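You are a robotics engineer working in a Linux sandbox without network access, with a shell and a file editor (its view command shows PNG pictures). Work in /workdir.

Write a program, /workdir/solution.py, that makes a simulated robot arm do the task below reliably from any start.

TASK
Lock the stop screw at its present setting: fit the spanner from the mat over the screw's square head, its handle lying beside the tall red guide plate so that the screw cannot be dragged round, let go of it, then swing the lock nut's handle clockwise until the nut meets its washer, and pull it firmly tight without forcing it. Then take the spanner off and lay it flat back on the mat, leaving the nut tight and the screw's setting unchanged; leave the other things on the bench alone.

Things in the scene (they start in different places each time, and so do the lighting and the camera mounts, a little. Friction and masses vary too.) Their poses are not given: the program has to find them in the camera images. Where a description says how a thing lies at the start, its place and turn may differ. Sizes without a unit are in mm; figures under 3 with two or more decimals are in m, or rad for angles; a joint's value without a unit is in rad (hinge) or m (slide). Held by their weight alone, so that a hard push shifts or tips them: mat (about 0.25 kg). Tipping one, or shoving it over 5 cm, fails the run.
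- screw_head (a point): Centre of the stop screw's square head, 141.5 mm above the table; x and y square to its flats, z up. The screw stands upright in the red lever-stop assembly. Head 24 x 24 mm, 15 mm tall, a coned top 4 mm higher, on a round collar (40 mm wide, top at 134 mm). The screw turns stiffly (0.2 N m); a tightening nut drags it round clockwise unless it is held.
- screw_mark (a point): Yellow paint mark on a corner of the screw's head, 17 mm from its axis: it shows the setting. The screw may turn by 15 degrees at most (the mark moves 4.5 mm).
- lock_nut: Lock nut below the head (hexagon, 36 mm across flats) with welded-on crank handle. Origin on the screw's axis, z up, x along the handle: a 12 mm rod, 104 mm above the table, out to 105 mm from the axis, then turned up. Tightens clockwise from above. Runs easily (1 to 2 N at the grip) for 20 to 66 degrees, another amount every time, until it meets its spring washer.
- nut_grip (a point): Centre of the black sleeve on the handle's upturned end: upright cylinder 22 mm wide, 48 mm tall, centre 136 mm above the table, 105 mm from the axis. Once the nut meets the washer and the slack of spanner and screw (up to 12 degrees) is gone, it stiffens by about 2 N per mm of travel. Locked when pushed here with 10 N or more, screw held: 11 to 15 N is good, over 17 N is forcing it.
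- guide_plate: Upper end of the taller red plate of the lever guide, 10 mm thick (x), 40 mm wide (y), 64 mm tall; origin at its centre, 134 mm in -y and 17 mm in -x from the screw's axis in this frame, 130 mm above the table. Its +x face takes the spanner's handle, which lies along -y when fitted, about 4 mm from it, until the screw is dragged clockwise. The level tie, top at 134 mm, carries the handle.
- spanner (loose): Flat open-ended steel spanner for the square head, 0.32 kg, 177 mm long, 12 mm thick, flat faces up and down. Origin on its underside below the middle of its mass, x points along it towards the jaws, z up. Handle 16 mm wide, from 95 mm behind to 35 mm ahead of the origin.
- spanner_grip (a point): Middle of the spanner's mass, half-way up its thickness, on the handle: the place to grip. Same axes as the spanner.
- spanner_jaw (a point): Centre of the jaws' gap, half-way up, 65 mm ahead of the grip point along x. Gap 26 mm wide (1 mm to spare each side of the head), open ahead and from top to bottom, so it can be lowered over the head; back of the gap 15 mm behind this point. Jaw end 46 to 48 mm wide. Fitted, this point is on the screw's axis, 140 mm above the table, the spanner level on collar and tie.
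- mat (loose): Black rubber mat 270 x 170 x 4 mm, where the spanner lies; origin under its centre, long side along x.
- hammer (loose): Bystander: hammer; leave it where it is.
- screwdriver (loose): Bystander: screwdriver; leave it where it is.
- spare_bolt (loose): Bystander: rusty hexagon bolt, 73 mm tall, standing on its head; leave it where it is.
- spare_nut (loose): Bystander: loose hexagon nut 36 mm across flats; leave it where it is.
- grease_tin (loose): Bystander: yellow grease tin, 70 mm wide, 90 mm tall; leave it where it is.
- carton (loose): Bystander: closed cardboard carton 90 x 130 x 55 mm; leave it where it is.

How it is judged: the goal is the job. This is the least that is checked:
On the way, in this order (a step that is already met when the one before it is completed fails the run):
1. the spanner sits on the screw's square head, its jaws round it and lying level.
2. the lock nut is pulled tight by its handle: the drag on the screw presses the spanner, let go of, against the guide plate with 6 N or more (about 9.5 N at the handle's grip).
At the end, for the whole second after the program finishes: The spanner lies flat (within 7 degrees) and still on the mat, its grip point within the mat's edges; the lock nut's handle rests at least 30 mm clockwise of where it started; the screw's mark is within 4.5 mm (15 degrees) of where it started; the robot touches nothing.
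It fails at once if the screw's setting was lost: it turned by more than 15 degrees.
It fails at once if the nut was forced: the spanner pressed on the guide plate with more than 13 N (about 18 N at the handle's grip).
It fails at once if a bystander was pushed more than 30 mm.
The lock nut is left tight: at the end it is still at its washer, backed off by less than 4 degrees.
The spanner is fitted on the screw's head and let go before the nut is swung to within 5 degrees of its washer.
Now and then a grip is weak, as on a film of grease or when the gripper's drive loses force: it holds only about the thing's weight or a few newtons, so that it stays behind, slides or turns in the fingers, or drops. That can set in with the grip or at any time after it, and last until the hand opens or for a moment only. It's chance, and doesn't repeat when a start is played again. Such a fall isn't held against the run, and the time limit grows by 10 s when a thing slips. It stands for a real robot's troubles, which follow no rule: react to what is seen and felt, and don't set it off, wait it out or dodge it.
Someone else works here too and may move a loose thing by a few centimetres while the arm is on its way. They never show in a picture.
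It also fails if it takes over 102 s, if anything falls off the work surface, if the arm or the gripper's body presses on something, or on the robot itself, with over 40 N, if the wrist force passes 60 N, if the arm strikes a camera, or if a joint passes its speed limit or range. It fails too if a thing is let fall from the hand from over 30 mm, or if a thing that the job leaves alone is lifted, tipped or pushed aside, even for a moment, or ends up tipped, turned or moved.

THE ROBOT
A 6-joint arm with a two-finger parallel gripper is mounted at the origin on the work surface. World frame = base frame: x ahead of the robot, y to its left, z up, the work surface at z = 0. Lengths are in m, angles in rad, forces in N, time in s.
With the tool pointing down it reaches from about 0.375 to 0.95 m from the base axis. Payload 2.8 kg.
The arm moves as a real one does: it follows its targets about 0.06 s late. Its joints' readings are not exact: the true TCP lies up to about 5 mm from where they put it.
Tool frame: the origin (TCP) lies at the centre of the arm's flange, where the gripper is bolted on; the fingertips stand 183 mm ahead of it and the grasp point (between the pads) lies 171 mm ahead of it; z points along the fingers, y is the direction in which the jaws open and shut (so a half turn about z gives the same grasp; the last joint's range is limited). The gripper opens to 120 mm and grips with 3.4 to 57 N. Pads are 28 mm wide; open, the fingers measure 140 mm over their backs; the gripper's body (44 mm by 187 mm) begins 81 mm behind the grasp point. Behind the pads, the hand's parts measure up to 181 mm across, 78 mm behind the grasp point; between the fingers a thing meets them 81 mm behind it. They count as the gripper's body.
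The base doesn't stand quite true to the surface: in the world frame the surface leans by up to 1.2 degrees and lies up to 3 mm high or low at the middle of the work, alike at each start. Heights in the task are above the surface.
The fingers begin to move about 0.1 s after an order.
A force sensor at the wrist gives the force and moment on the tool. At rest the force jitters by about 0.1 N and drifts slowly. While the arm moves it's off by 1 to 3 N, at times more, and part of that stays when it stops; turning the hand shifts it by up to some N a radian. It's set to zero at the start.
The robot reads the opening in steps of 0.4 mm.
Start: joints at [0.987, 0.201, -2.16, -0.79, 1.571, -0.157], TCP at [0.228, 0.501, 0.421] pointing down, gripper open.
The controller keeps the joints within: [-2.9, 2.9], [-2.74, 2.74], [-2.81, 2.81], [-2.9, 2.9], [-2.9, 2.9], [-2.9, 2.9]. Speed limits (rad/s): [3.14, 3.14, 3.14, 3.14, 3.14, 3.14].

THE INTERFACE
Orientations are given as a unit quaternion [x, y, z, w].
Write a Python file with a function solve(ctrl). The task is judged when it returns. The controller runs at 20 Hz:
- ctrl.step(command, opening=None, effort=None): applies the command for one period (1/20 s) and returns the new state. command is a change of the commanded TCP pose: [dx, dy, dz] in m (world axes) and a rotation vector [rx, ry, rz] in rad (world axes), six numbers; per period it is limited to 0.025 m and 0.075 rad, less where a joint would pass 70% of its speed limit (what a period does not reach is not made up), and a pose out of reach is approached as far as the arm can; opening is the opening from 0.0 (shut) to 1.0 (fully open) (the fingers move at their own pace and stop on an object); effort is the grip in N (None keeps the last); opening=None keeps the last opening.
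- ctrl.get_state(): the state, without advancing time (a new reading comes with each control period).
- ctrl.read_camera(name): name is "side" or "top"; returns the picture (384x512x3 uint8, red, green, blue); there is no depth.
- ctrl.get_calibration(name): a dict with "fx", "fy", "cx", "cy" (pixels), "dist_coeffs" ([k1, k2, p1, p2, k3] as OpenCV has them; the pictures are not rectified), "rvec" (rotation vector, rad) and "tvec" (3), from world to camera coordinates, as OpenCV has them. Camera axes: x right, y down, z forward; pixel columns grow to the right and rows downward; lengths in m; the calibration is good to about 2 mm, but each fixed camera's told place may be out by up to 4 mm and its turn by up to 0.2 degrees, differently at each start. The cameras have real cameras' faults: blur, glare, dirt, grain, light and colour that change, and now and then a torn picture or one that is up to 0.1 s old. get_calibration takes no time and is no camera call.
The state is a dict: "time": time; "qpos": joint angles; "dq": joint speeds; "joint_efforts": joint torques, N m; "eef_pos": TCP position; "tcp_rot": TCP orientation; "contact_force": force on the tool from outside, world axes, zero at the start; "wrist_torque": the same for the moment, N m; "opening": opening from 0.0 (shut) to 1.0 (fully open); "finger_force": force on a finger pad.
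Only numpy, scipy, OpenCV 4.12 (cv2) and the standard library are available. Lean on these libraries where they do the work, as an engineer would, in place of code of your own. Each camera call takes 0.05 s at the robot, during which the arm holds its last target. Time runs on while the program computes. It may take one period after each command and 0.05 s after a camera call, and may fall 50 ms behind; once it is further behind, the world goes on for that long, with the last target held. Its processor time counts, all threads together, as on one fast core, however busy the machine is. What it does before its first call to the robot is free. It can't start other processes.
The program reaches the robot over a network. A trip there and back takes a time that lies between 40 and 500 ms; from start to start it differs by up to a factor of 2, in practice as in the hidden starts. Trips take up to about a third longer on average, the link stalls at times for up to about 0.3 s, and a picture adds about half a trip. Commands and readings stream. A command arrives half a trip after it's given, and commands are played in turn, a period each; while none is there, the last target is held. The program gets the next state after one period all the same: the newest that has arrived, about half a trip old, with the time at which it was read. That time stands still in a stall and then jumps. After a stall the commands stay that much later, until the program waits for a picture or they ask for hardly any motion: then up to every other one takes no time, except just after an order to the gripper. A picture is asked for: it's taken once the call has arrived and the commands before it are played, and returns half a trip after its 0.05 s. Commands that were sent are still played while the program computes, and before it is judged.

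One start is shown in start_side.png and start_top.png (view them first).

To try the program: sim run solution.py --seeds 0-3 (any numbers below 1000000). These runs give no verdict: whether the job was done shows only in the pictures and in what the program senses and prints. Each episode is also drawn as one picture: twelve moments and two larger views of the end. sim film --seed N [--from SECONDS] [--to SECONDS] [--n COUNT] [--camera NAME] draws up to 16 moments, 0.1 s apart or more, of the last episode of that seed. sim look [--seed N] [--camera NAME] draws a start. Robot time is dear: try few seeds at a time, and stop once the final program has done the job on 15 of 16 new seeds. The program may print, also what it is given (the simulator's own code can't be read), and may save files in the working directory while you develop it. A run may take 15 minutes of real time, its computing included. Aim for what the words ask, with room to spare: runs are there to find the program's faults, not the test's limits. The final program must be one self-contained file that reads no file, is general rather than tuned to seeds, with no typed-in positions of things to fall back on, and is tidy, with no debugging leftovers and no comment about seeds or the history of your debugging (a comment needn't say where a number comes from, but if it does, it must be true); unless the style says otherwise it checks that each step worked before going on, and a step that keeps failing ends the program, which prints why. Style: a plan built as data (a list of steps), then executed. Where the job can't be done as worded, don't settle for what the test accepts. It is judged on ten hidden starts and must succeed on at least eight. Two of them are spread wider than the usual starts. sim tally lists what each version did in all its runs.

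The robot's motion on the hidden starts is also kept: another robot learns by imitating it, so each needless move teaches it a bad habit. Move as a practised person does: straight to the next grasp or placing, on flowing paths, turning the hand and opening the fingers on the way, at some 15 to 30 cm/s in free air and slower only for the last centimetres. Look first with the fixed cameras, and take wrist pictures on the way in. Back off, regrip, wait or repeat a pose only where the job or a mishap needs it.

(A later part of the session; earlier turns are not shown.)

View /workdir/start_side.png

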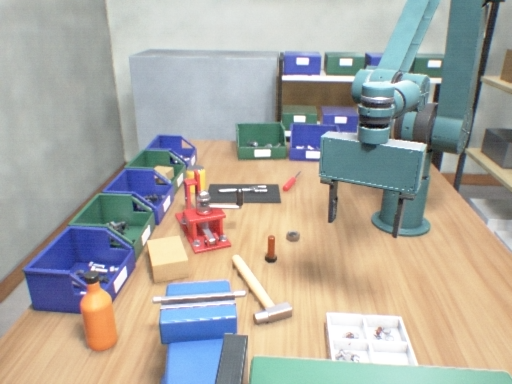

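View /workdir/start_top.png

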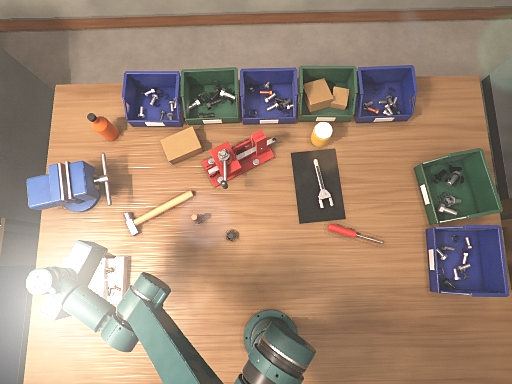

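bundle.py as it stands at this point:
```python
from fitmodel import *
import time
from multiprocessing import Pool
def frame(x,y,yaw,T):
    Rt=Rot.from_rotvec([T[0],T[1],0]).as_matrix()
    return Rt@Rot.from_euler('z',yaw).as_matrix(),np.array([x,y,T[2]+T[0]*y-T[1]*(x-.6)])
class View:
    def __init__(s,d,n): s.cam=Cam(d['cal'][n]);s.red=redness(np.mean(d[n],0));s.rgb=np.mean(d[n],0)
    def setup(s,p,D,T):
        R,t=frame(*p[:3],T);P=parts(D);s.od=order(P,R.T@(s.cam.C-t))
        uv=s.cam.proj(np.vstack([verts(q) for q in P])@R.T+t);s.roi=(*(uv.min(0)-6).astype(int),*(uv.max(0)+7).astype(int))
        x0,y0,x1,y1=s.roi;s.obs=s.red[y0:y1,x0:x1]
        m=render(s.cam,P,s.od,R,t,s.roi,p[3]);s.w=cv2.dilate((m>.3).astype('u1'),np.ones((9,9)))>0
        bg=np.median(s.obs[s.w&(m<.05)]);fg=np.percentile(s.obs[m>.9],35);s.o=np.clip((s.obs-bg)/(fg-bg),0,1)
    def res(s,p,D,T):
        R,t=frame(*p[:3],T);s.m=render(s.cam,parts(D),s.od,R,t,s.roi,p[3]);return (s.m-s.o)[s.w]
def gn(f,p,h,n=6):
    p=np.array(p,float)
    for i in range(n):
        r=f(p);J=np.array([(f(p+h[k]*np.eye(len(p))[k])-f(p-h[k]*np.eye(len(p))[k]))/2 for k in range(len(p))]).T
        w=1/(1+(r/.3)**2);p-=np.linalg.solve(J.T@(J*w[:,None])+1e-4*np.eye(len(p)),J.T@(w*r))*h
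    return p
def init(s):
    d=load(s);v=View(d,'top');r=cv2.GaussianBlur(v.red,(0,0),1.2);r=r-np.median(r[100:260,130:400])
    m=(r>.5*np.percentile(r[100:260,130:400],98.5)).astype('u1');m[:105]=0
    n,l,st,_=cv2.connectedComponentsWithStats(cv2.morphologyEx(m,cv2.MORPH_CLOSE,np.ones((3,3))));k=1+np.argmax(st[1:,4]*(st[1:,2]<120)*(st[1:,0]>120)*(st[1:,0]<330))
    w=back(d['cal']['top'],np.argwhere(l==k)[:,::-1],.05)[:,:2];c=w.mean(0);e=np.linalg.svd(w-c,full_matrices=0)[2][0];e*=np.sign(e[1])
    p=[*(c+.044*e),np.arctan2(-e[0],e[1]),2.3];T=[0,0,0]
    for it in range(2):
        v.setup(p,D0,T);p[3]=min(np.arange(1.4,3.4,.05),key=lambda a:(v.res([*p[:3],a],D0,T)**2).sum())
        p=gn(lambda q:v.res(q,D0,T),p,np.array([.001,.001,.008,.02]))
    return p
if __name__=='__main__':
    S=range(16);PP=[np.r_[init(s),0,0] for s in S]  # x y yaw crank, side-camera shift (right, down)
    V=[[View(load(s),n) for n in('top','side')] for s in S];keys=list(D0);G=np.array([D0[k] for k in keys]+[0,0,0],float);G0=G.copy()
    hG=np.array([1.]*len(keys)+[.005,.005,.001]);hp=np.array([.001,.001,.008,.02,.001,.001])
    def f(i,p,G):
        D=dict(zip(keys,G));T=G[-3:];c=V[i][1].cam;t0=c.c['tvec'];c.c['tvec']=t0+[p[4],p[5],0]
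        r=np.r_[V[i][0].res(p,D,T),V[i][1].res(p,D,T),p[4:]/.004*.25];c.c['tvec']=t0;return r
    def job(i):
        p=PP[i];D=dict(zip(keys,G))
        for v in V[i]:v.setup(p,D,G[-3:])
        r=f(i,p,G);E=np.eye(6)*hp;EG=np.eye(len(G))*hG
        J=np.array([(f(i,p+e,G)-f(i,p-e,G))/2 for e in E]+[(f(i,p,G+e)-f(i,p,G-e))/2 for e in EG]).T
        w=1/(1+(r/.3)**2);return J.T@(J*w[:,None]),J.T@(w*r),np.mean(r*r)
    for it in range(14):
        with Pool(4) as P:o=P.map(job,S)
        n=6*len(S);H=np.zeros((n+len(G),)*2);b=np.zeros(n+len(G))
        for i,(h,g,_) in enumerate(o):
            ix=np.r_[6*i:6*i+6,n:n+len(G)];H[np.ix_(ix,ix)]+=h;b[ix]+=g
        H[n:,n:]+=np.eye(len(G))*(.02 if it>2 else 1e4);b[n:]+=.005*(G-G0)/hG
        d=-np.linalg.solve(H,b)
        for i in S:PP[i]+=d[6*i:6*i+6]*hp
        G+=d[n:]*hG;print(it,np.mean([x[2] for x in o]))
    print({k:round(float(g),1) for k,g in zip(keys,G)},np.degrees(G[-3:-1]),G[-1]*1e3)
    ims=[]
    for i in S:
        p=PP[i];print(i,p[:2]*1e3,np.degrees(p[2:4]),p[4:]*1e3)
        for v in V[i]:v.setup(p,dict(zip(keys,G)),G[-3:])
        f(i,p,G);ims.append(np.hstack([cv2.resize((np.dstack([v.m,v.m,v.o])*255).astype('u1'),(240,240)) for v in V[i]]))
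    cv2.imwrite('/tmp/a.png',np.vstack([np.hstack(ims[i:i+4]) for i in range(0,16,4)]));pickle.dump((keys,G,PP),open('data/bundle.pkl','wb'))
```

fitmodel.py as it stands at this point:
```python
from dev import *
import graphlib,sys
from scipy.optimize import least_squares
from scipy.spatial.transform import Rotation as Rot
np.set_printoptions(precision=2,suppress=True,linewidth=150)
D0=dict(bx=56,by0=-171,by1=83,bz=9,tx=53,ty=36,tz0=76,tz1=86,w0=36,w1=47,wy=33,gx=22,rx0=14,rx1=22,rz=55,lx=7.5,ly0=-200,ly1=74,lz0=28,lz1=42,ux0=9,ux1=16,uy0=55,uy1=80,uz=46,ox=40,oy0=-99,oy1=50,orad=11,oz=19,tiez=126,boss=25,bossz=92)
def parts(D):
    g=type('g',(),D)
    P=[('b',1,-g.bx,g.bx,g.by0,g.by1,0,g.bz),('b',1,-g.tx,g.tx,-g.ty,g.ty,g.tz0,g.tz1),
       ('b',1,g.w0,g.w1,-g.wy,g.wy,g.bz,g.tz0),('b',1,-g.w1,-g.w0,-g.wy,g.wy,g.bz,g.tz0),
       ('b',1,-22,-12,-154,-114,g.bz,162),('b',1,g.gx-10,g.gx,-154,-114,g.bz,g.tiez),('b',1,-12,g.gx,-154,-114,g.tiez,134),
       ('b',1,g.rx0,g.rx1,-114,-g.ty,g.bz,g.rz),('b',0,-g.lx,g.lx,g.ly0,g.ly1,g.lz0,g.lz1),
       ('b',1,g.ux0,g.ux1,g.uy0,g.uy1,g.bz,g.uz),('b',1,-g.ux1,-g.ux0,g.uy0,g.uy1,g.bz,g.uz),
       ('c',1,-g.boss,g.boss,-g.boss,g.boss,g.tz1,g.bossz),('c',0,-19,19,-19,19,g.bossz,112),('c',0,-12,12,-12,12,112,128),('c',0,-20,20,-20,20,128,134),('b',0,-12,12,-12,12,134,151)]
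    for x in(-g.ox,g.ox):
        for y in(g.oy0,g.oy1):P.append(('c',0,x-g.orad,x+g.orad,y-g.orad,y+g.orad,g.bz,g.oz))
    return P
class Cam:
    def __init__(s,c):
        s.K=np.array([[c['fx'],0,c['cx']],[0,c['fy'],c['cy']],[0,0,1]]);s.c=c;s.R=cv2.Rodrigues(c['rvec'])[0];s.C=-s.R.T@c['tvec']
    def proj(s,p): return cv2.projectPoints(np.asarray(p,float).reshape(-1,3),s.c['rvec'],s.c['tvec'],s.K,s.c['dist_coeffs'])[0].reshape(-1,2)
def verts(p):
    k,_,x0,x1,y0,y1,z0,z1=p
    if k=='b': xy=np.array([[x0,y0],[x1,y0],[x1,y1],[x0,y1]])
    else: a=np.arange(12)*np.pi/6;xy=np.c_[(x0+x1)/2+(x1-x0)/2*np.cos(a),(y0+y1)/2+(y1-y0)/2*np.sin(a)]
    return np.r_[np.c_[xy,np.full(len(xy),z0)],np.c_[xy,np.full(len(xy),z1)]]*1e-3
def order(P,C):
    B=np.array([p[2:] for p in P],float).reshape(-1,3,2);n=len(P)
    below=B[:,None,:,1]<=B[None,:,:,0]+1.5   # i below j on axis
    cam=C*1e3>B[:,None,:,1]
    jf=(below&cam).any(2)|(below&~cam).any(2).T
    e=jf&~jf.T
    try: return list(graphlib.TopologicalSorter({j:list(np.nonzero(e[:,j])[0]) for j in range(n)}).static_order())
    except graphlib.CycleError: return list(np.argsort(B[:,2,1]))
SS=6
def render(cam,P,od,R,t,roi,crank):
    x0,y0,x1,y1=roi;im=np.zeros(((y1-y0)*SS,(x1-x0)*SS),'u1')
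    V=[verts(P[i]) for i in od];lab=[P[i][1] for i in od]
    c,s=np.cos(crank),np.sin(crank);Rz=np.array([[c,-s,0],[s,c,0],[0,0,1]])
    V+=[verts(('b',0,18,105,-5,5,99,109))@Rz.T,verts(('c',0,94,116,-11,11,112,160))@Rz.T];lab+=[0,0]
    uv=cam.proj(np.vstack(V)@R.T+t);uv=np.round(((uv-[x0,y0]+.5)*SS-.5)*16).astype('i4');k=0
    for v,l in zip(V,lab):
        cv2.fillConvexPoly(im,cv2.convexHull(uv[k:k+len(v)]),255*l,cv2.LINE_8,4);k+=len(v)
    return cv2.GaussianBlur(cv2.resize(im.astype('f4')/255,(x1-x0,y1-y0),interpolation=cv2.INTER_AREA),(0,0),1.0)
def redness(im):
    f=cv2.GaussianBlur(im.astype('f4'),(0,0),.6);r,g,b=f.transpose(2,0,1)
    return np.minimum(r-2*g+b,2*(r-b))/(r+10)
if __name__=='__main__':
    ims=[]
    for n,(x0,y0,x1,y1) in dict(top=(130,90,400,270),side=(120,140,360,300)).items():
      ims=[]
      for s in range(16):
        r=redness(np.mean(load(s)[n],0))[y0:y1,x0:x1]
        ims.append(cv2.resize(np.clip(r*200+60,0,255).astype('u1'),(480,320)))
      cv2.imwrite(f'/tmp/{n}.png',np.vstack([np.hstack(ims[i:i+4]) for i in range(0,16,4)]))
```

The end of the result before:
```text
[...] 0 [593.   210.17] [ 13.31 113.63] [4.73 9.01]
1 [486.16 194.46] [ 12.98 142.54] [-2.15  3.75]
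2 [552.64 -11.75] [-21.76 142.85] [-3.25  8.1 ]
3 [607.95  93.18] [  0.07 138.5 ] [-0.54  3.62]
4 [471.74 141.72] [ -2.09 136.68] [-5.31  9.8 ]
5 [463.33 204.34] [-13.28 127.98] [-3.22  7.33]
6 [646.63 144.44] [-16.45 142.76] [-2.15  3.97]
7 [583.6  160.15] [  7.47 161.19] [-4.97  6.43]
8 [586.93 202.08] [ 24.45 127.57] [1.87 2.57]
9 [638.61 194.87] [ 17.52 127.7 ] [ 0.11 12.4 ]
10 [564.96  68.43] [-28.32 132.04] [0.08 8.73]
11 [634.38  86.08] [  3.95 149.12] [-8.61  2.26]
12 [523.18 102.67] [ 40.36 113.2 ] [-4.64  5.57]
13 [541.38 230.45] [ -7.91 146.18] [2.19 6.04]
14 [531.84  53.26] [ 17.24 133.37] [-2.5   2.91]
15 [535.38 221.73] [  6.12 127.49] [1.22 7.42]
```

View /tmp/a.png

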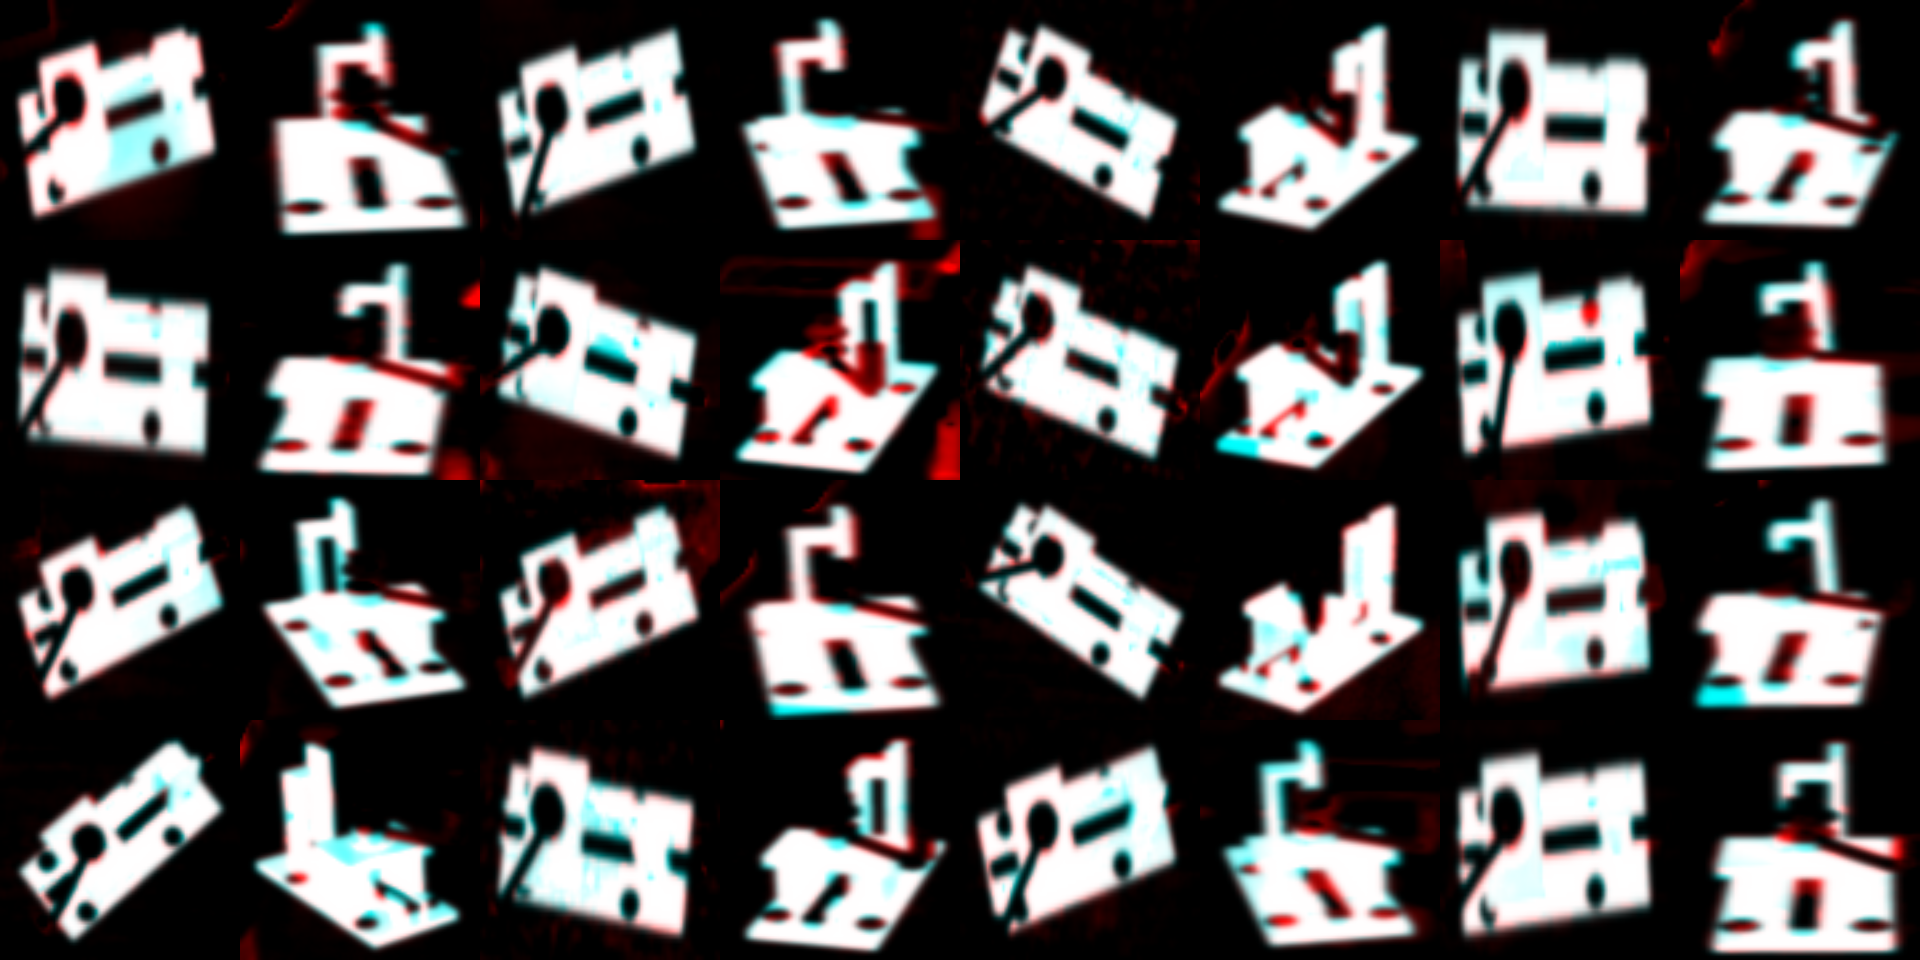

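```bash
cd /workdir; cat > touch.py <<'E'
import numpy as np,pickle
from scipy.spatial.transform import Rotation as Rot
def solve(ctrl):
    s=ctrl.get_state();P=s['eef_pos'].copy();R=Rot.from_quat(s['tcp_rot']);log=[]
    def step(p,r,**k):
        nonlocal P,R,s
        s=ctrl.step(np.r_[p-P,(r*R.inv()).as_rotvec()],**k);P=p.copy();R=r;log.append(dict(s,P=P,R=R.as_quat()))
    def down(y):return Rot.from_euler('z',y)*Rot.from_euler('x',np.pi)
    def move(p,r,v=.25,**k):
        p=np.array(p,float);p0=P.copy();r0=R;w=(r*r0.inv()).as_rotvec();n=int(max(np.linalg.norm(p-p0)/v,np.linalg.norm(w)/.8,.3)*1.5*20)+1
        for i in range(1,n+1):
            u=i/n;u=u*u*(3-2*u);step(p0+(p-p0)*u,Rot.from_rotvec(w*u)*r0,**k)
    def hold(n):
        for i in range(n):step(P,R)
    for (x,y,yaw) in[(.66,.12,1.57),(.68,-.12,1.57),(.62,-.36,0),(.36,-.15,0),(.37,.04,-1.57)]:
        move([P[0],P[1],.40],R,opening=0);move([x,y,.40],down(yaw));move([x,y,.195],R);hold(8)
        f0=np.mean([l['contact_force'] for l in log[-4:]],0);print('err',(s['eef_pos']-P)*1e3,(Rot.from_quat(s['tcp_rot'])*R.inv()).as_rotvec(),'f0',f0)
        while s['contact_force'][2]-f0[2]<3 and P[2]>.165:step(P+[0,0,-.0003],R)
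        print('touch',s['eef_pos']-[0,0,.183],s['contact_force']-f0);hold(8);print(' held',P[2]-.183,s['eef_pos'][2]-.183,s['contact_force']-f0)
    move(P+[0,0,.05],R)
    pickle.dump(log,open('/workdir/data/touch.pkl','wb'))
E
sim run touch.py --seeds 4
cat > plot.py <<'E'
import cv2,numpy as np
def plot(t,panels,fn,W=1800,H=230):
    out=[]
    for name,Y in panels:
        Y=np.array(Y,float).reshape(len(t),-1);im=np.full((H,W,3),255,'u1');lo,hi=np.nanmin(Y),np.nanmax(Y)+1e-9
        X=(np.array(t)-t[0])/(t[-1]-t[0])*(W-70)+60;fy=lambda v:H-15-(v-lo)/(hi-lo)*(H-30)
        for k in range(int(t[0])+1,int(t[-1])+1):
            x=int((k-t[0])/(t[-1]-t[0])*(W-70)+60);cv2.line(im,(x,0),(x,H),(225,225,225));cv2.putText(im,str(k),(x,H-2),0,.4,(0,0,0))
        st=10**np.floor(np.log10(hi-lo));st=st/5 if (hi-lo)/st<2 else st/2 if (hi-lo)/st<4 else st
        for v in np.arange(np.ceil(lo/st)*st,hi,st):cv2.line(im,(60,int(fy(v))),(W,int(fy(v))),(225,225,225));cv2.putText(im,'%.4g'%round(v,6),(2,int(fy(v))),0,.4,(0,0,0))
        for j in range(Y.shape[1]):cv2.polylines(im,[np.c_[X,fy(Y[:,j])].astype('i4')],False,[(0,0,255),(0,160,0),(255,0,0),(0,0,0),(200,0,200),(0,160,200)][j%6],1,cv2.LINE_AA)
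        cv2.putText(im,name,(70,14),0,.55,(0,0,0));out.append(im)
    cv2.imwrite(fn,np.vstack(out))
E
python3 - <<'E'
import pickle;from plot import *
L=pickle.load(open('data/touch.pkl','rb'));g=lambda k:np.array([l[k] for l in L])
plot(g('time'),[('P',g('P')),('err',(g('eef_pos')-g('P')).clip(-.004,.004)*1e3),('F',g('contact_force').clip(-8,15)),('M',g('wrist_torque')),('open',g('opening'))],'/tmp/a.png')
E
```

View /tmp/a.png

```text
seed 4: stopped at 38.92 s: the arm or the gripper's body pressed on something with over 40 N (gripper body/arm wrist3 on guide_plate_c0) (38.92 s)
  peaks (forces smoothed over 0.04 s; joint_speed as a share of its limit): {'wrist_N': 46.62, 'joint_speed': 0.59}
  printed:
    err [0.26484877 0.34928302 0.06885098] [0.00490686 0.0006623  0.00019978] f0 [ 0.84973738 -0.38514451 -0.32209285]
    touch [6.60239425e-01 1.20322609e-01 2.60368689e-05] [-2.79656398  0.14689698  4.65506226]
     held -0.0023999999999997357 -8.62489928366017e-06 [-8.37822026 -0.62600657 12.8745669 ]
    err [-0.08430866  0.07917357 -0.06073493] [ 0.00549533  0.00118763 -0.0002729 ] f0 [ 0.67270382 -0.34052698 -0.04643691]
    touch [ 0.68014865 -0.12003924 -0.00186474] [-2.73127818  0.48641172  4.64687405]
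     held -0.0038999999999997093 -0.0018907079060387355 [-7.95051462  1.74120385 11.16490991]
    err [ 0.08055738  0.47286349 -0.33734395] [ 3.71119070e-04 -2.92051000e-03 -6.32853606e-05] f0 [-0.16618421  2.21803019  0.12925967]
    touch [ 0.62000456 -0.36006236 -0.00347282] [-3.06314778  2.0275397   4.96314819]
     held -0.005999999999999672 -0.0035407682915024608 [-10.07956107   6.87775494  15.40485893]
    err [0.16736039 0.24741227 0.78006012] [ 0.0001092  -0.00353391 -0.00022804] f0 [0.12008879 2.29283679 0.03313589]
    touch [ 0.36026777 -0.14954158 -0.00184852] [-1.25470081  0.11666333  3.19891752]
     held -0.0038999999999997093 -0.0019038762969875167 [-3.99746552  2.43029374 12.5632636 ]
seed 4 drawn, picture: /workdir/pics/film_17_4.png
1 run
Traceback (most recent call last):
  File "<stdin>", line 2, in <module>
FileNotFoundError: [Errno 2] No such file or directory: 'data/touch.pkl'
```

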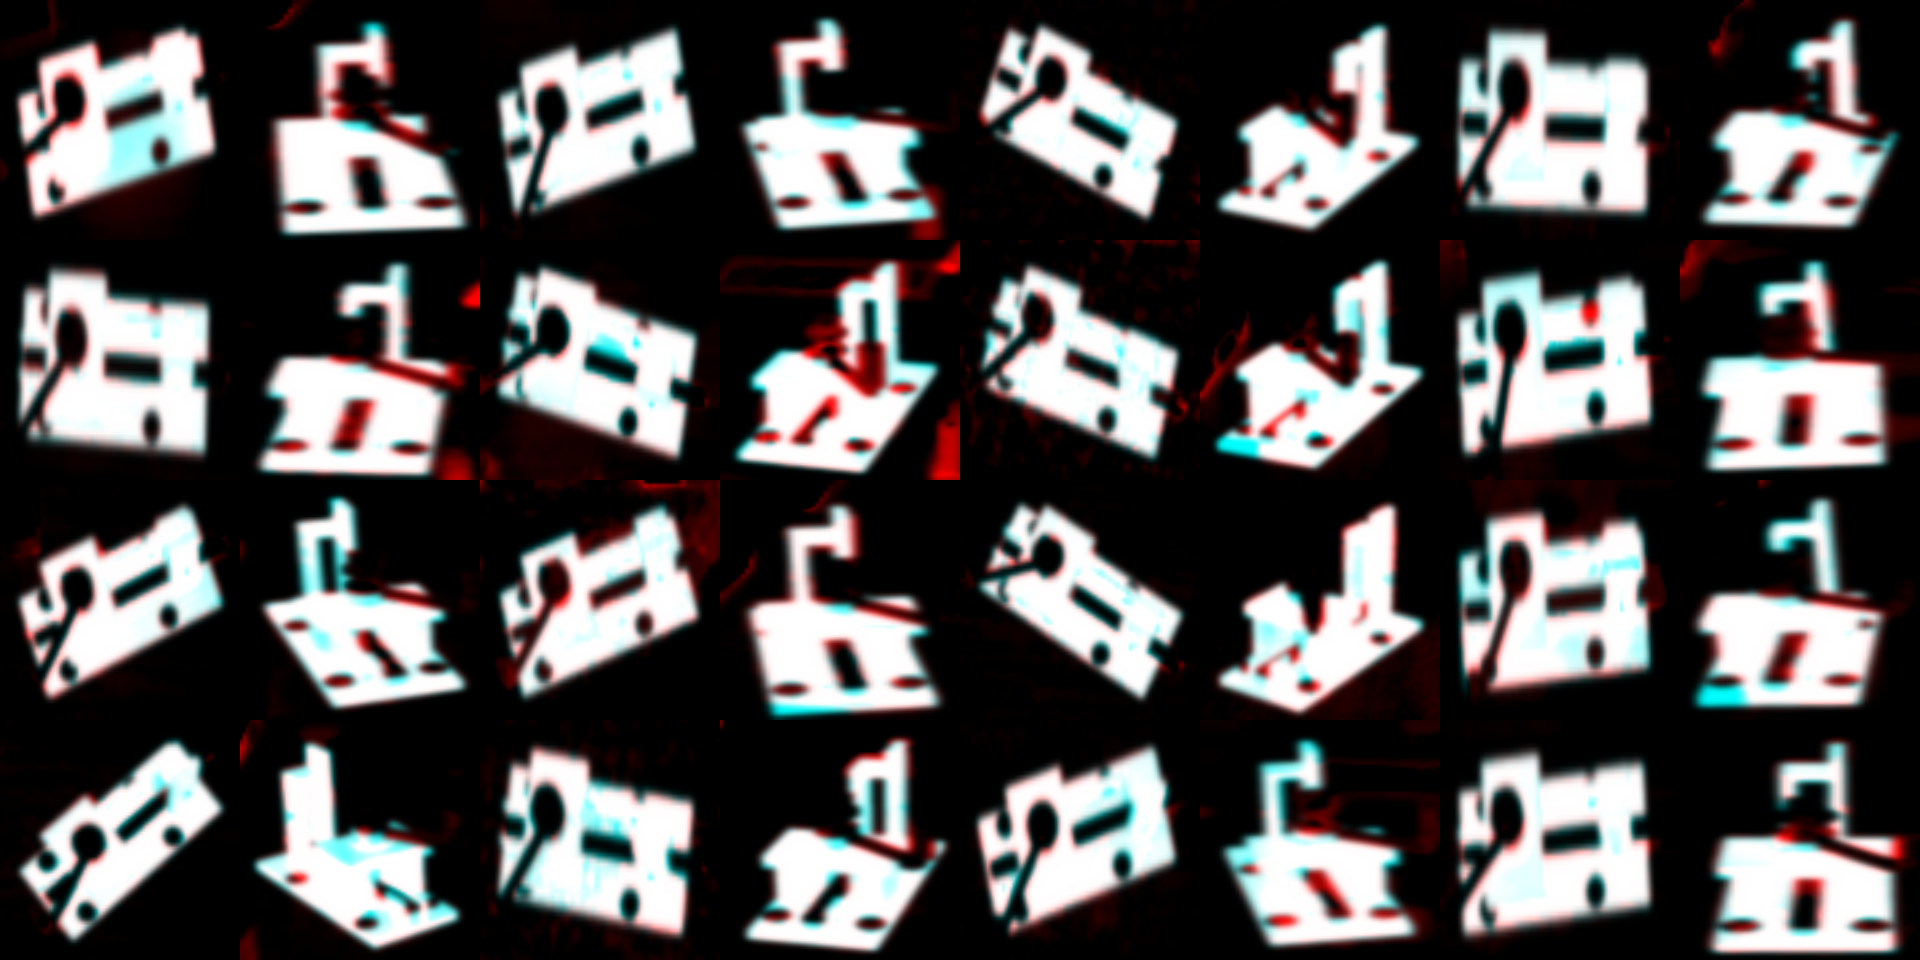

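View /workdir/pics/film_17_4.png

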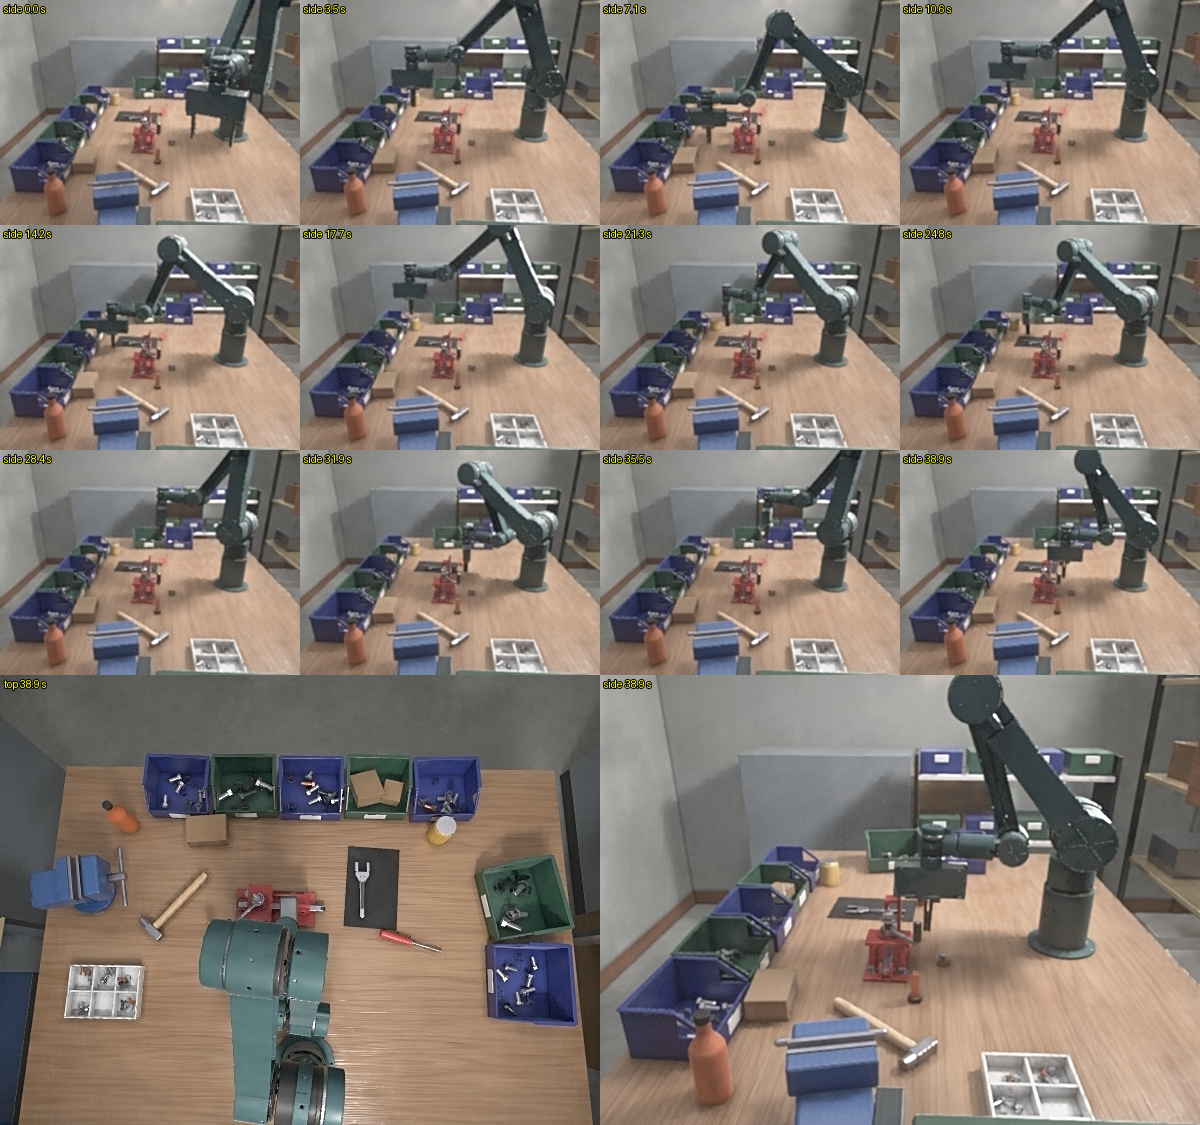

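```bash
cd /workdir; sed -i 's/p\[4:\]\/.004\*.25/p[4:]\/.004*1.2/; s/\[0,0,0\],float);G0/[0.0074,0.002,-0.001],float);G0/; s/b\[n:\]+=.005\*(G-G0)\/hG/b[n:]+=.005*(G-G0)\/hG;H[-3:,-3:]+=np.eye(3)*1e4/' bundle.py; sed -i 's/w0=36,w1=47/w0=33,w1=44/;s/rx0=14,rx1=22,rz=55/rx0=20,rx1=38,rz=48/' fitmodel.py
OMP_NUM_THREADS=1 OPENBLAS_NUM_THREADS=1 timeout 1500 python3 -c "import cv2;cv2.setNumThreads(0);exec(open('bundle.py').read())" | tail -19
python3 - <<'E'
from fitmodel import *
for s in range(16):
    d=load(s);o=[]
    for n in('top','side'):
        a=np.array(d[n],float);m=np.median(a,0)
        o.append([ (round(np.abs(x-m).mean(),1),round(np.abs(x-m).mean((1,2)).max(),1),round(x.mean())) for x in a])
    print(s,str(o).replace('np.float64',''))
ims=[]
for s in (0,1,3,4,5,7,8,10,12,14,15,11):
    d=load(s);c=Cam(d['cal']['top']);im=np.mean(d['top'],0).astype('f4')
    X,Y=np.meshgrid(np.arange(.75,.3,-.001),np.arange(-.12,-.55,-.001),indexing='ij');uv=c.proj(np.c_[X.ravel(),Y.ravel(),np.full(X.size,.012)]).reshape(*X.shape,2).astype('f4')
    ims.append(cv2.remap(im,uv,None,cv2.INTER_CUBIC)[...,::-1].clip(0,255).astype('u1'))
cv2.imwrite('/tmp/b.png',np.vstack([np.hstack(ims[i:i+4]) for i in range(0,12,4)]))
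E
```

View /tmp/b.png

```text
12 0.01852037369607845
13 0.018431991451298355
{'bx': 54.9, 'by0': -173.4, 'by1': 81.3, 'bz': 10.4, 'tx': 54.5, 'ty': 36.8, 'tz0': 70.4, 'tz1': 83.8, 'w0': 19.7, 'w1': 43.7, 'wy': 34.6, 'gx': 21.6, 'rx0': 19.9, 'rx1': 40.2, 'rz': 43.0, 'lx': 8.5, 'ly0': -195.1, 'ly1': 76.1, 'lz0': 25.2, 'lz1': 31.0, 'ux0': 12.3, 'ux1': 13.4, 'uy0': 43.1, 'uy1': 81.2, 'uz': 45.7, 'ox': 41.2, 'oy0': -100.0, 'oy1': 46.1, 'orad': 12.3, 'oz': 13.2, 'tiez': 124.6, 'boss': 21.3, 'bossz': 104.7} [0.43 0.12] -0.9993374667797935
0 [594.91 210.3 ] [ 13.23 113.33] [6.4 3.1]
1 [487.7  194.52] [ 12.96 142.23] [-1.06 -2.54]
2 [553.71 -12.44] [-21.8  142.58] [-2.54  4.2 ]
3 [609.4   92.63] [  0.03 138.31] [ 0.39 -1.02]
4 [472.88 141.63] [ -2.1 136.2] [-4.41  3.85]
5 [464.44 204.58] [-13.25 127.55] [-2.35  0.75]
6 [648.27 144.36] [-16.6  142.65] [-0.97 -0.78]
7 [585.23 160.06] [  7.5  160.89] [-4.01  0.81]
8 [588.75 202.07] [ 24.45 127.51] [ 3.14 -2.94]
9 [640.58 194.6 ] [ 17.44 126.97] [1.72 7.34]
10 [566.07  67.94] [-28.42 131.6 ] [0.88 4.24]
11 [635.91  85.45] [  3.95 149.08] [-7.73 -2.08]
12 [524.8 102.2] [ 40.35 113.07] [-3.76  0.47]
13 [542.76 231.04] [ -7.89 145.5 ] [ 3.41 -0.43]
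14 [533.21  52.52] [ 17.22 133.16] [-1.64 -1.86]
15 [537.04 221.94] [  6.14 127.33] [2.65 1.21]
0 [[((2.7), (3.2), 118), ((3.2), (3.6), 112), ((9.2), (10.3), 124), ((3.2), (3.6), 112)], [((0.2), (0.6), 162), ((0.2), (0.3), 162), ((0.2), (0.2), 162), ((0.2), (0.2), 162)]]
1 [[((0.7), (1.1), 126), ((12.3), (15.5), 138), ((0.7), (0.9), 126), ((21.2), (25.5), 104)], [((1.7), (3.5), 88), ((0.4), (0.9), 88), ((0.3), (0.5), 88), ((0.3), (0.4), 88)]]
2 [[((5.3), (9.7), 98), ((7.2), (13.5), 90), ((5.5), (10.7), 97)], [((0.1), (0.4), 160), ((0.3), (0.7), 160), ((0.2), (0.3), 160)]]
3 [[((16.6), (22.1), 85), ((0.3), (1.5), 102), ((6.8), (10.6), 108)], [((0.4), (0.7), 48), ((0.4), (0.8), 48), ((0.4), (0.6), 48)]]
4 [[((14.6), (28.1), 112), ((29.5), (34.9), 68), ((0.0), (0.1), 98)], [((1.8), (4.4), 40), ((1.6), (4.4), 41), ((1.5), (3.8), 40)]]
5 [[((5.7), (8.1), 164), ((0.0), (0.2), 158), ((27.7), (37.9), 131)], [((1.0), (2.3), 207), ((1.0), (2.3), 207), ((0.9), (2.2), 207)]]
6 [[((9.6), (18.3), 93), ((7.7), (15.3), 102), ((8.9), (18.0), 103)], [((1.5), (4.9), 149), ((1.1), (4.8), 149), ((9.6), (21.4), 151)]]
7 [[((0.0), (0.2), 107), ((11.6), (15.9), 118), ((16.2), (21.8), 90)], [((2.0), (6.2), 185), ((0.9), (4.2), 185), ((1.9), (5.2), 185)]]
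8 [[((5.3), (18.1), 68), ((7.8), (25.3), 81), ((3.2), (9.1), 73)], [((0.5), (1.3), 113), ((0.4), (0.8), 114), ((0.5), (1.1), 114)]]
9 [[((8.7), (22.4), 166), ((11.7), (24.1), 177), ((8.5), (15.9), 166)], [((0.7), (1.9), 79), ((0.6), (1.8), 79), ((0.3), (1.0), 79)]]
10 [[((1.6), (3.7), 119), ((3.9), (7.9), 123), ((2.0), (4.1), 118)], [((1.6), (6.3), 40), ((2.7), (8.1), 41), ((2.0), (6.7), 40)]]
11 [[((4.9), (12.0), 183), ((1.1), (6.9), 182), ((8.3), (22.1), 173)], [((5.2), (10.4), 118), ((0.1), (2.0), 117), ((5.2), (10.2), 116)]]
12 [[((1.5), (3.8), 119), ((16.2), (21.1), 137), ((1.7), (4.1), 119)], [((0.3), (2.1), 112), ((2.4), (5.4), 111), ((6.2), (12.8), 113)]]
13 [[((5.2), (10.4), 90), ((26.9), (36.8), 59), ((5.3), (11.2), 90)], [((0.3), (0.4), 39), ((0.3), (0.4), 39), ((0.3), (0.4), 39)]]
14 [[((12.1), (44.6), 106), ((13.2), (45.8), 82), ((10.5), (36.3), 104)], [((1.3), (4.0), 193), ((1.1), (3.1), 192), ((1.3), (3.9), 193)]]
15 [[((1.2), (3.0), 99), ((30.0), (36.0), 130), ((1.2), (2.6), 99)], [((1.0), (2.8), 71), ((0.5), (1.3), 72), ((0.1), (0.4), 71)]]
```

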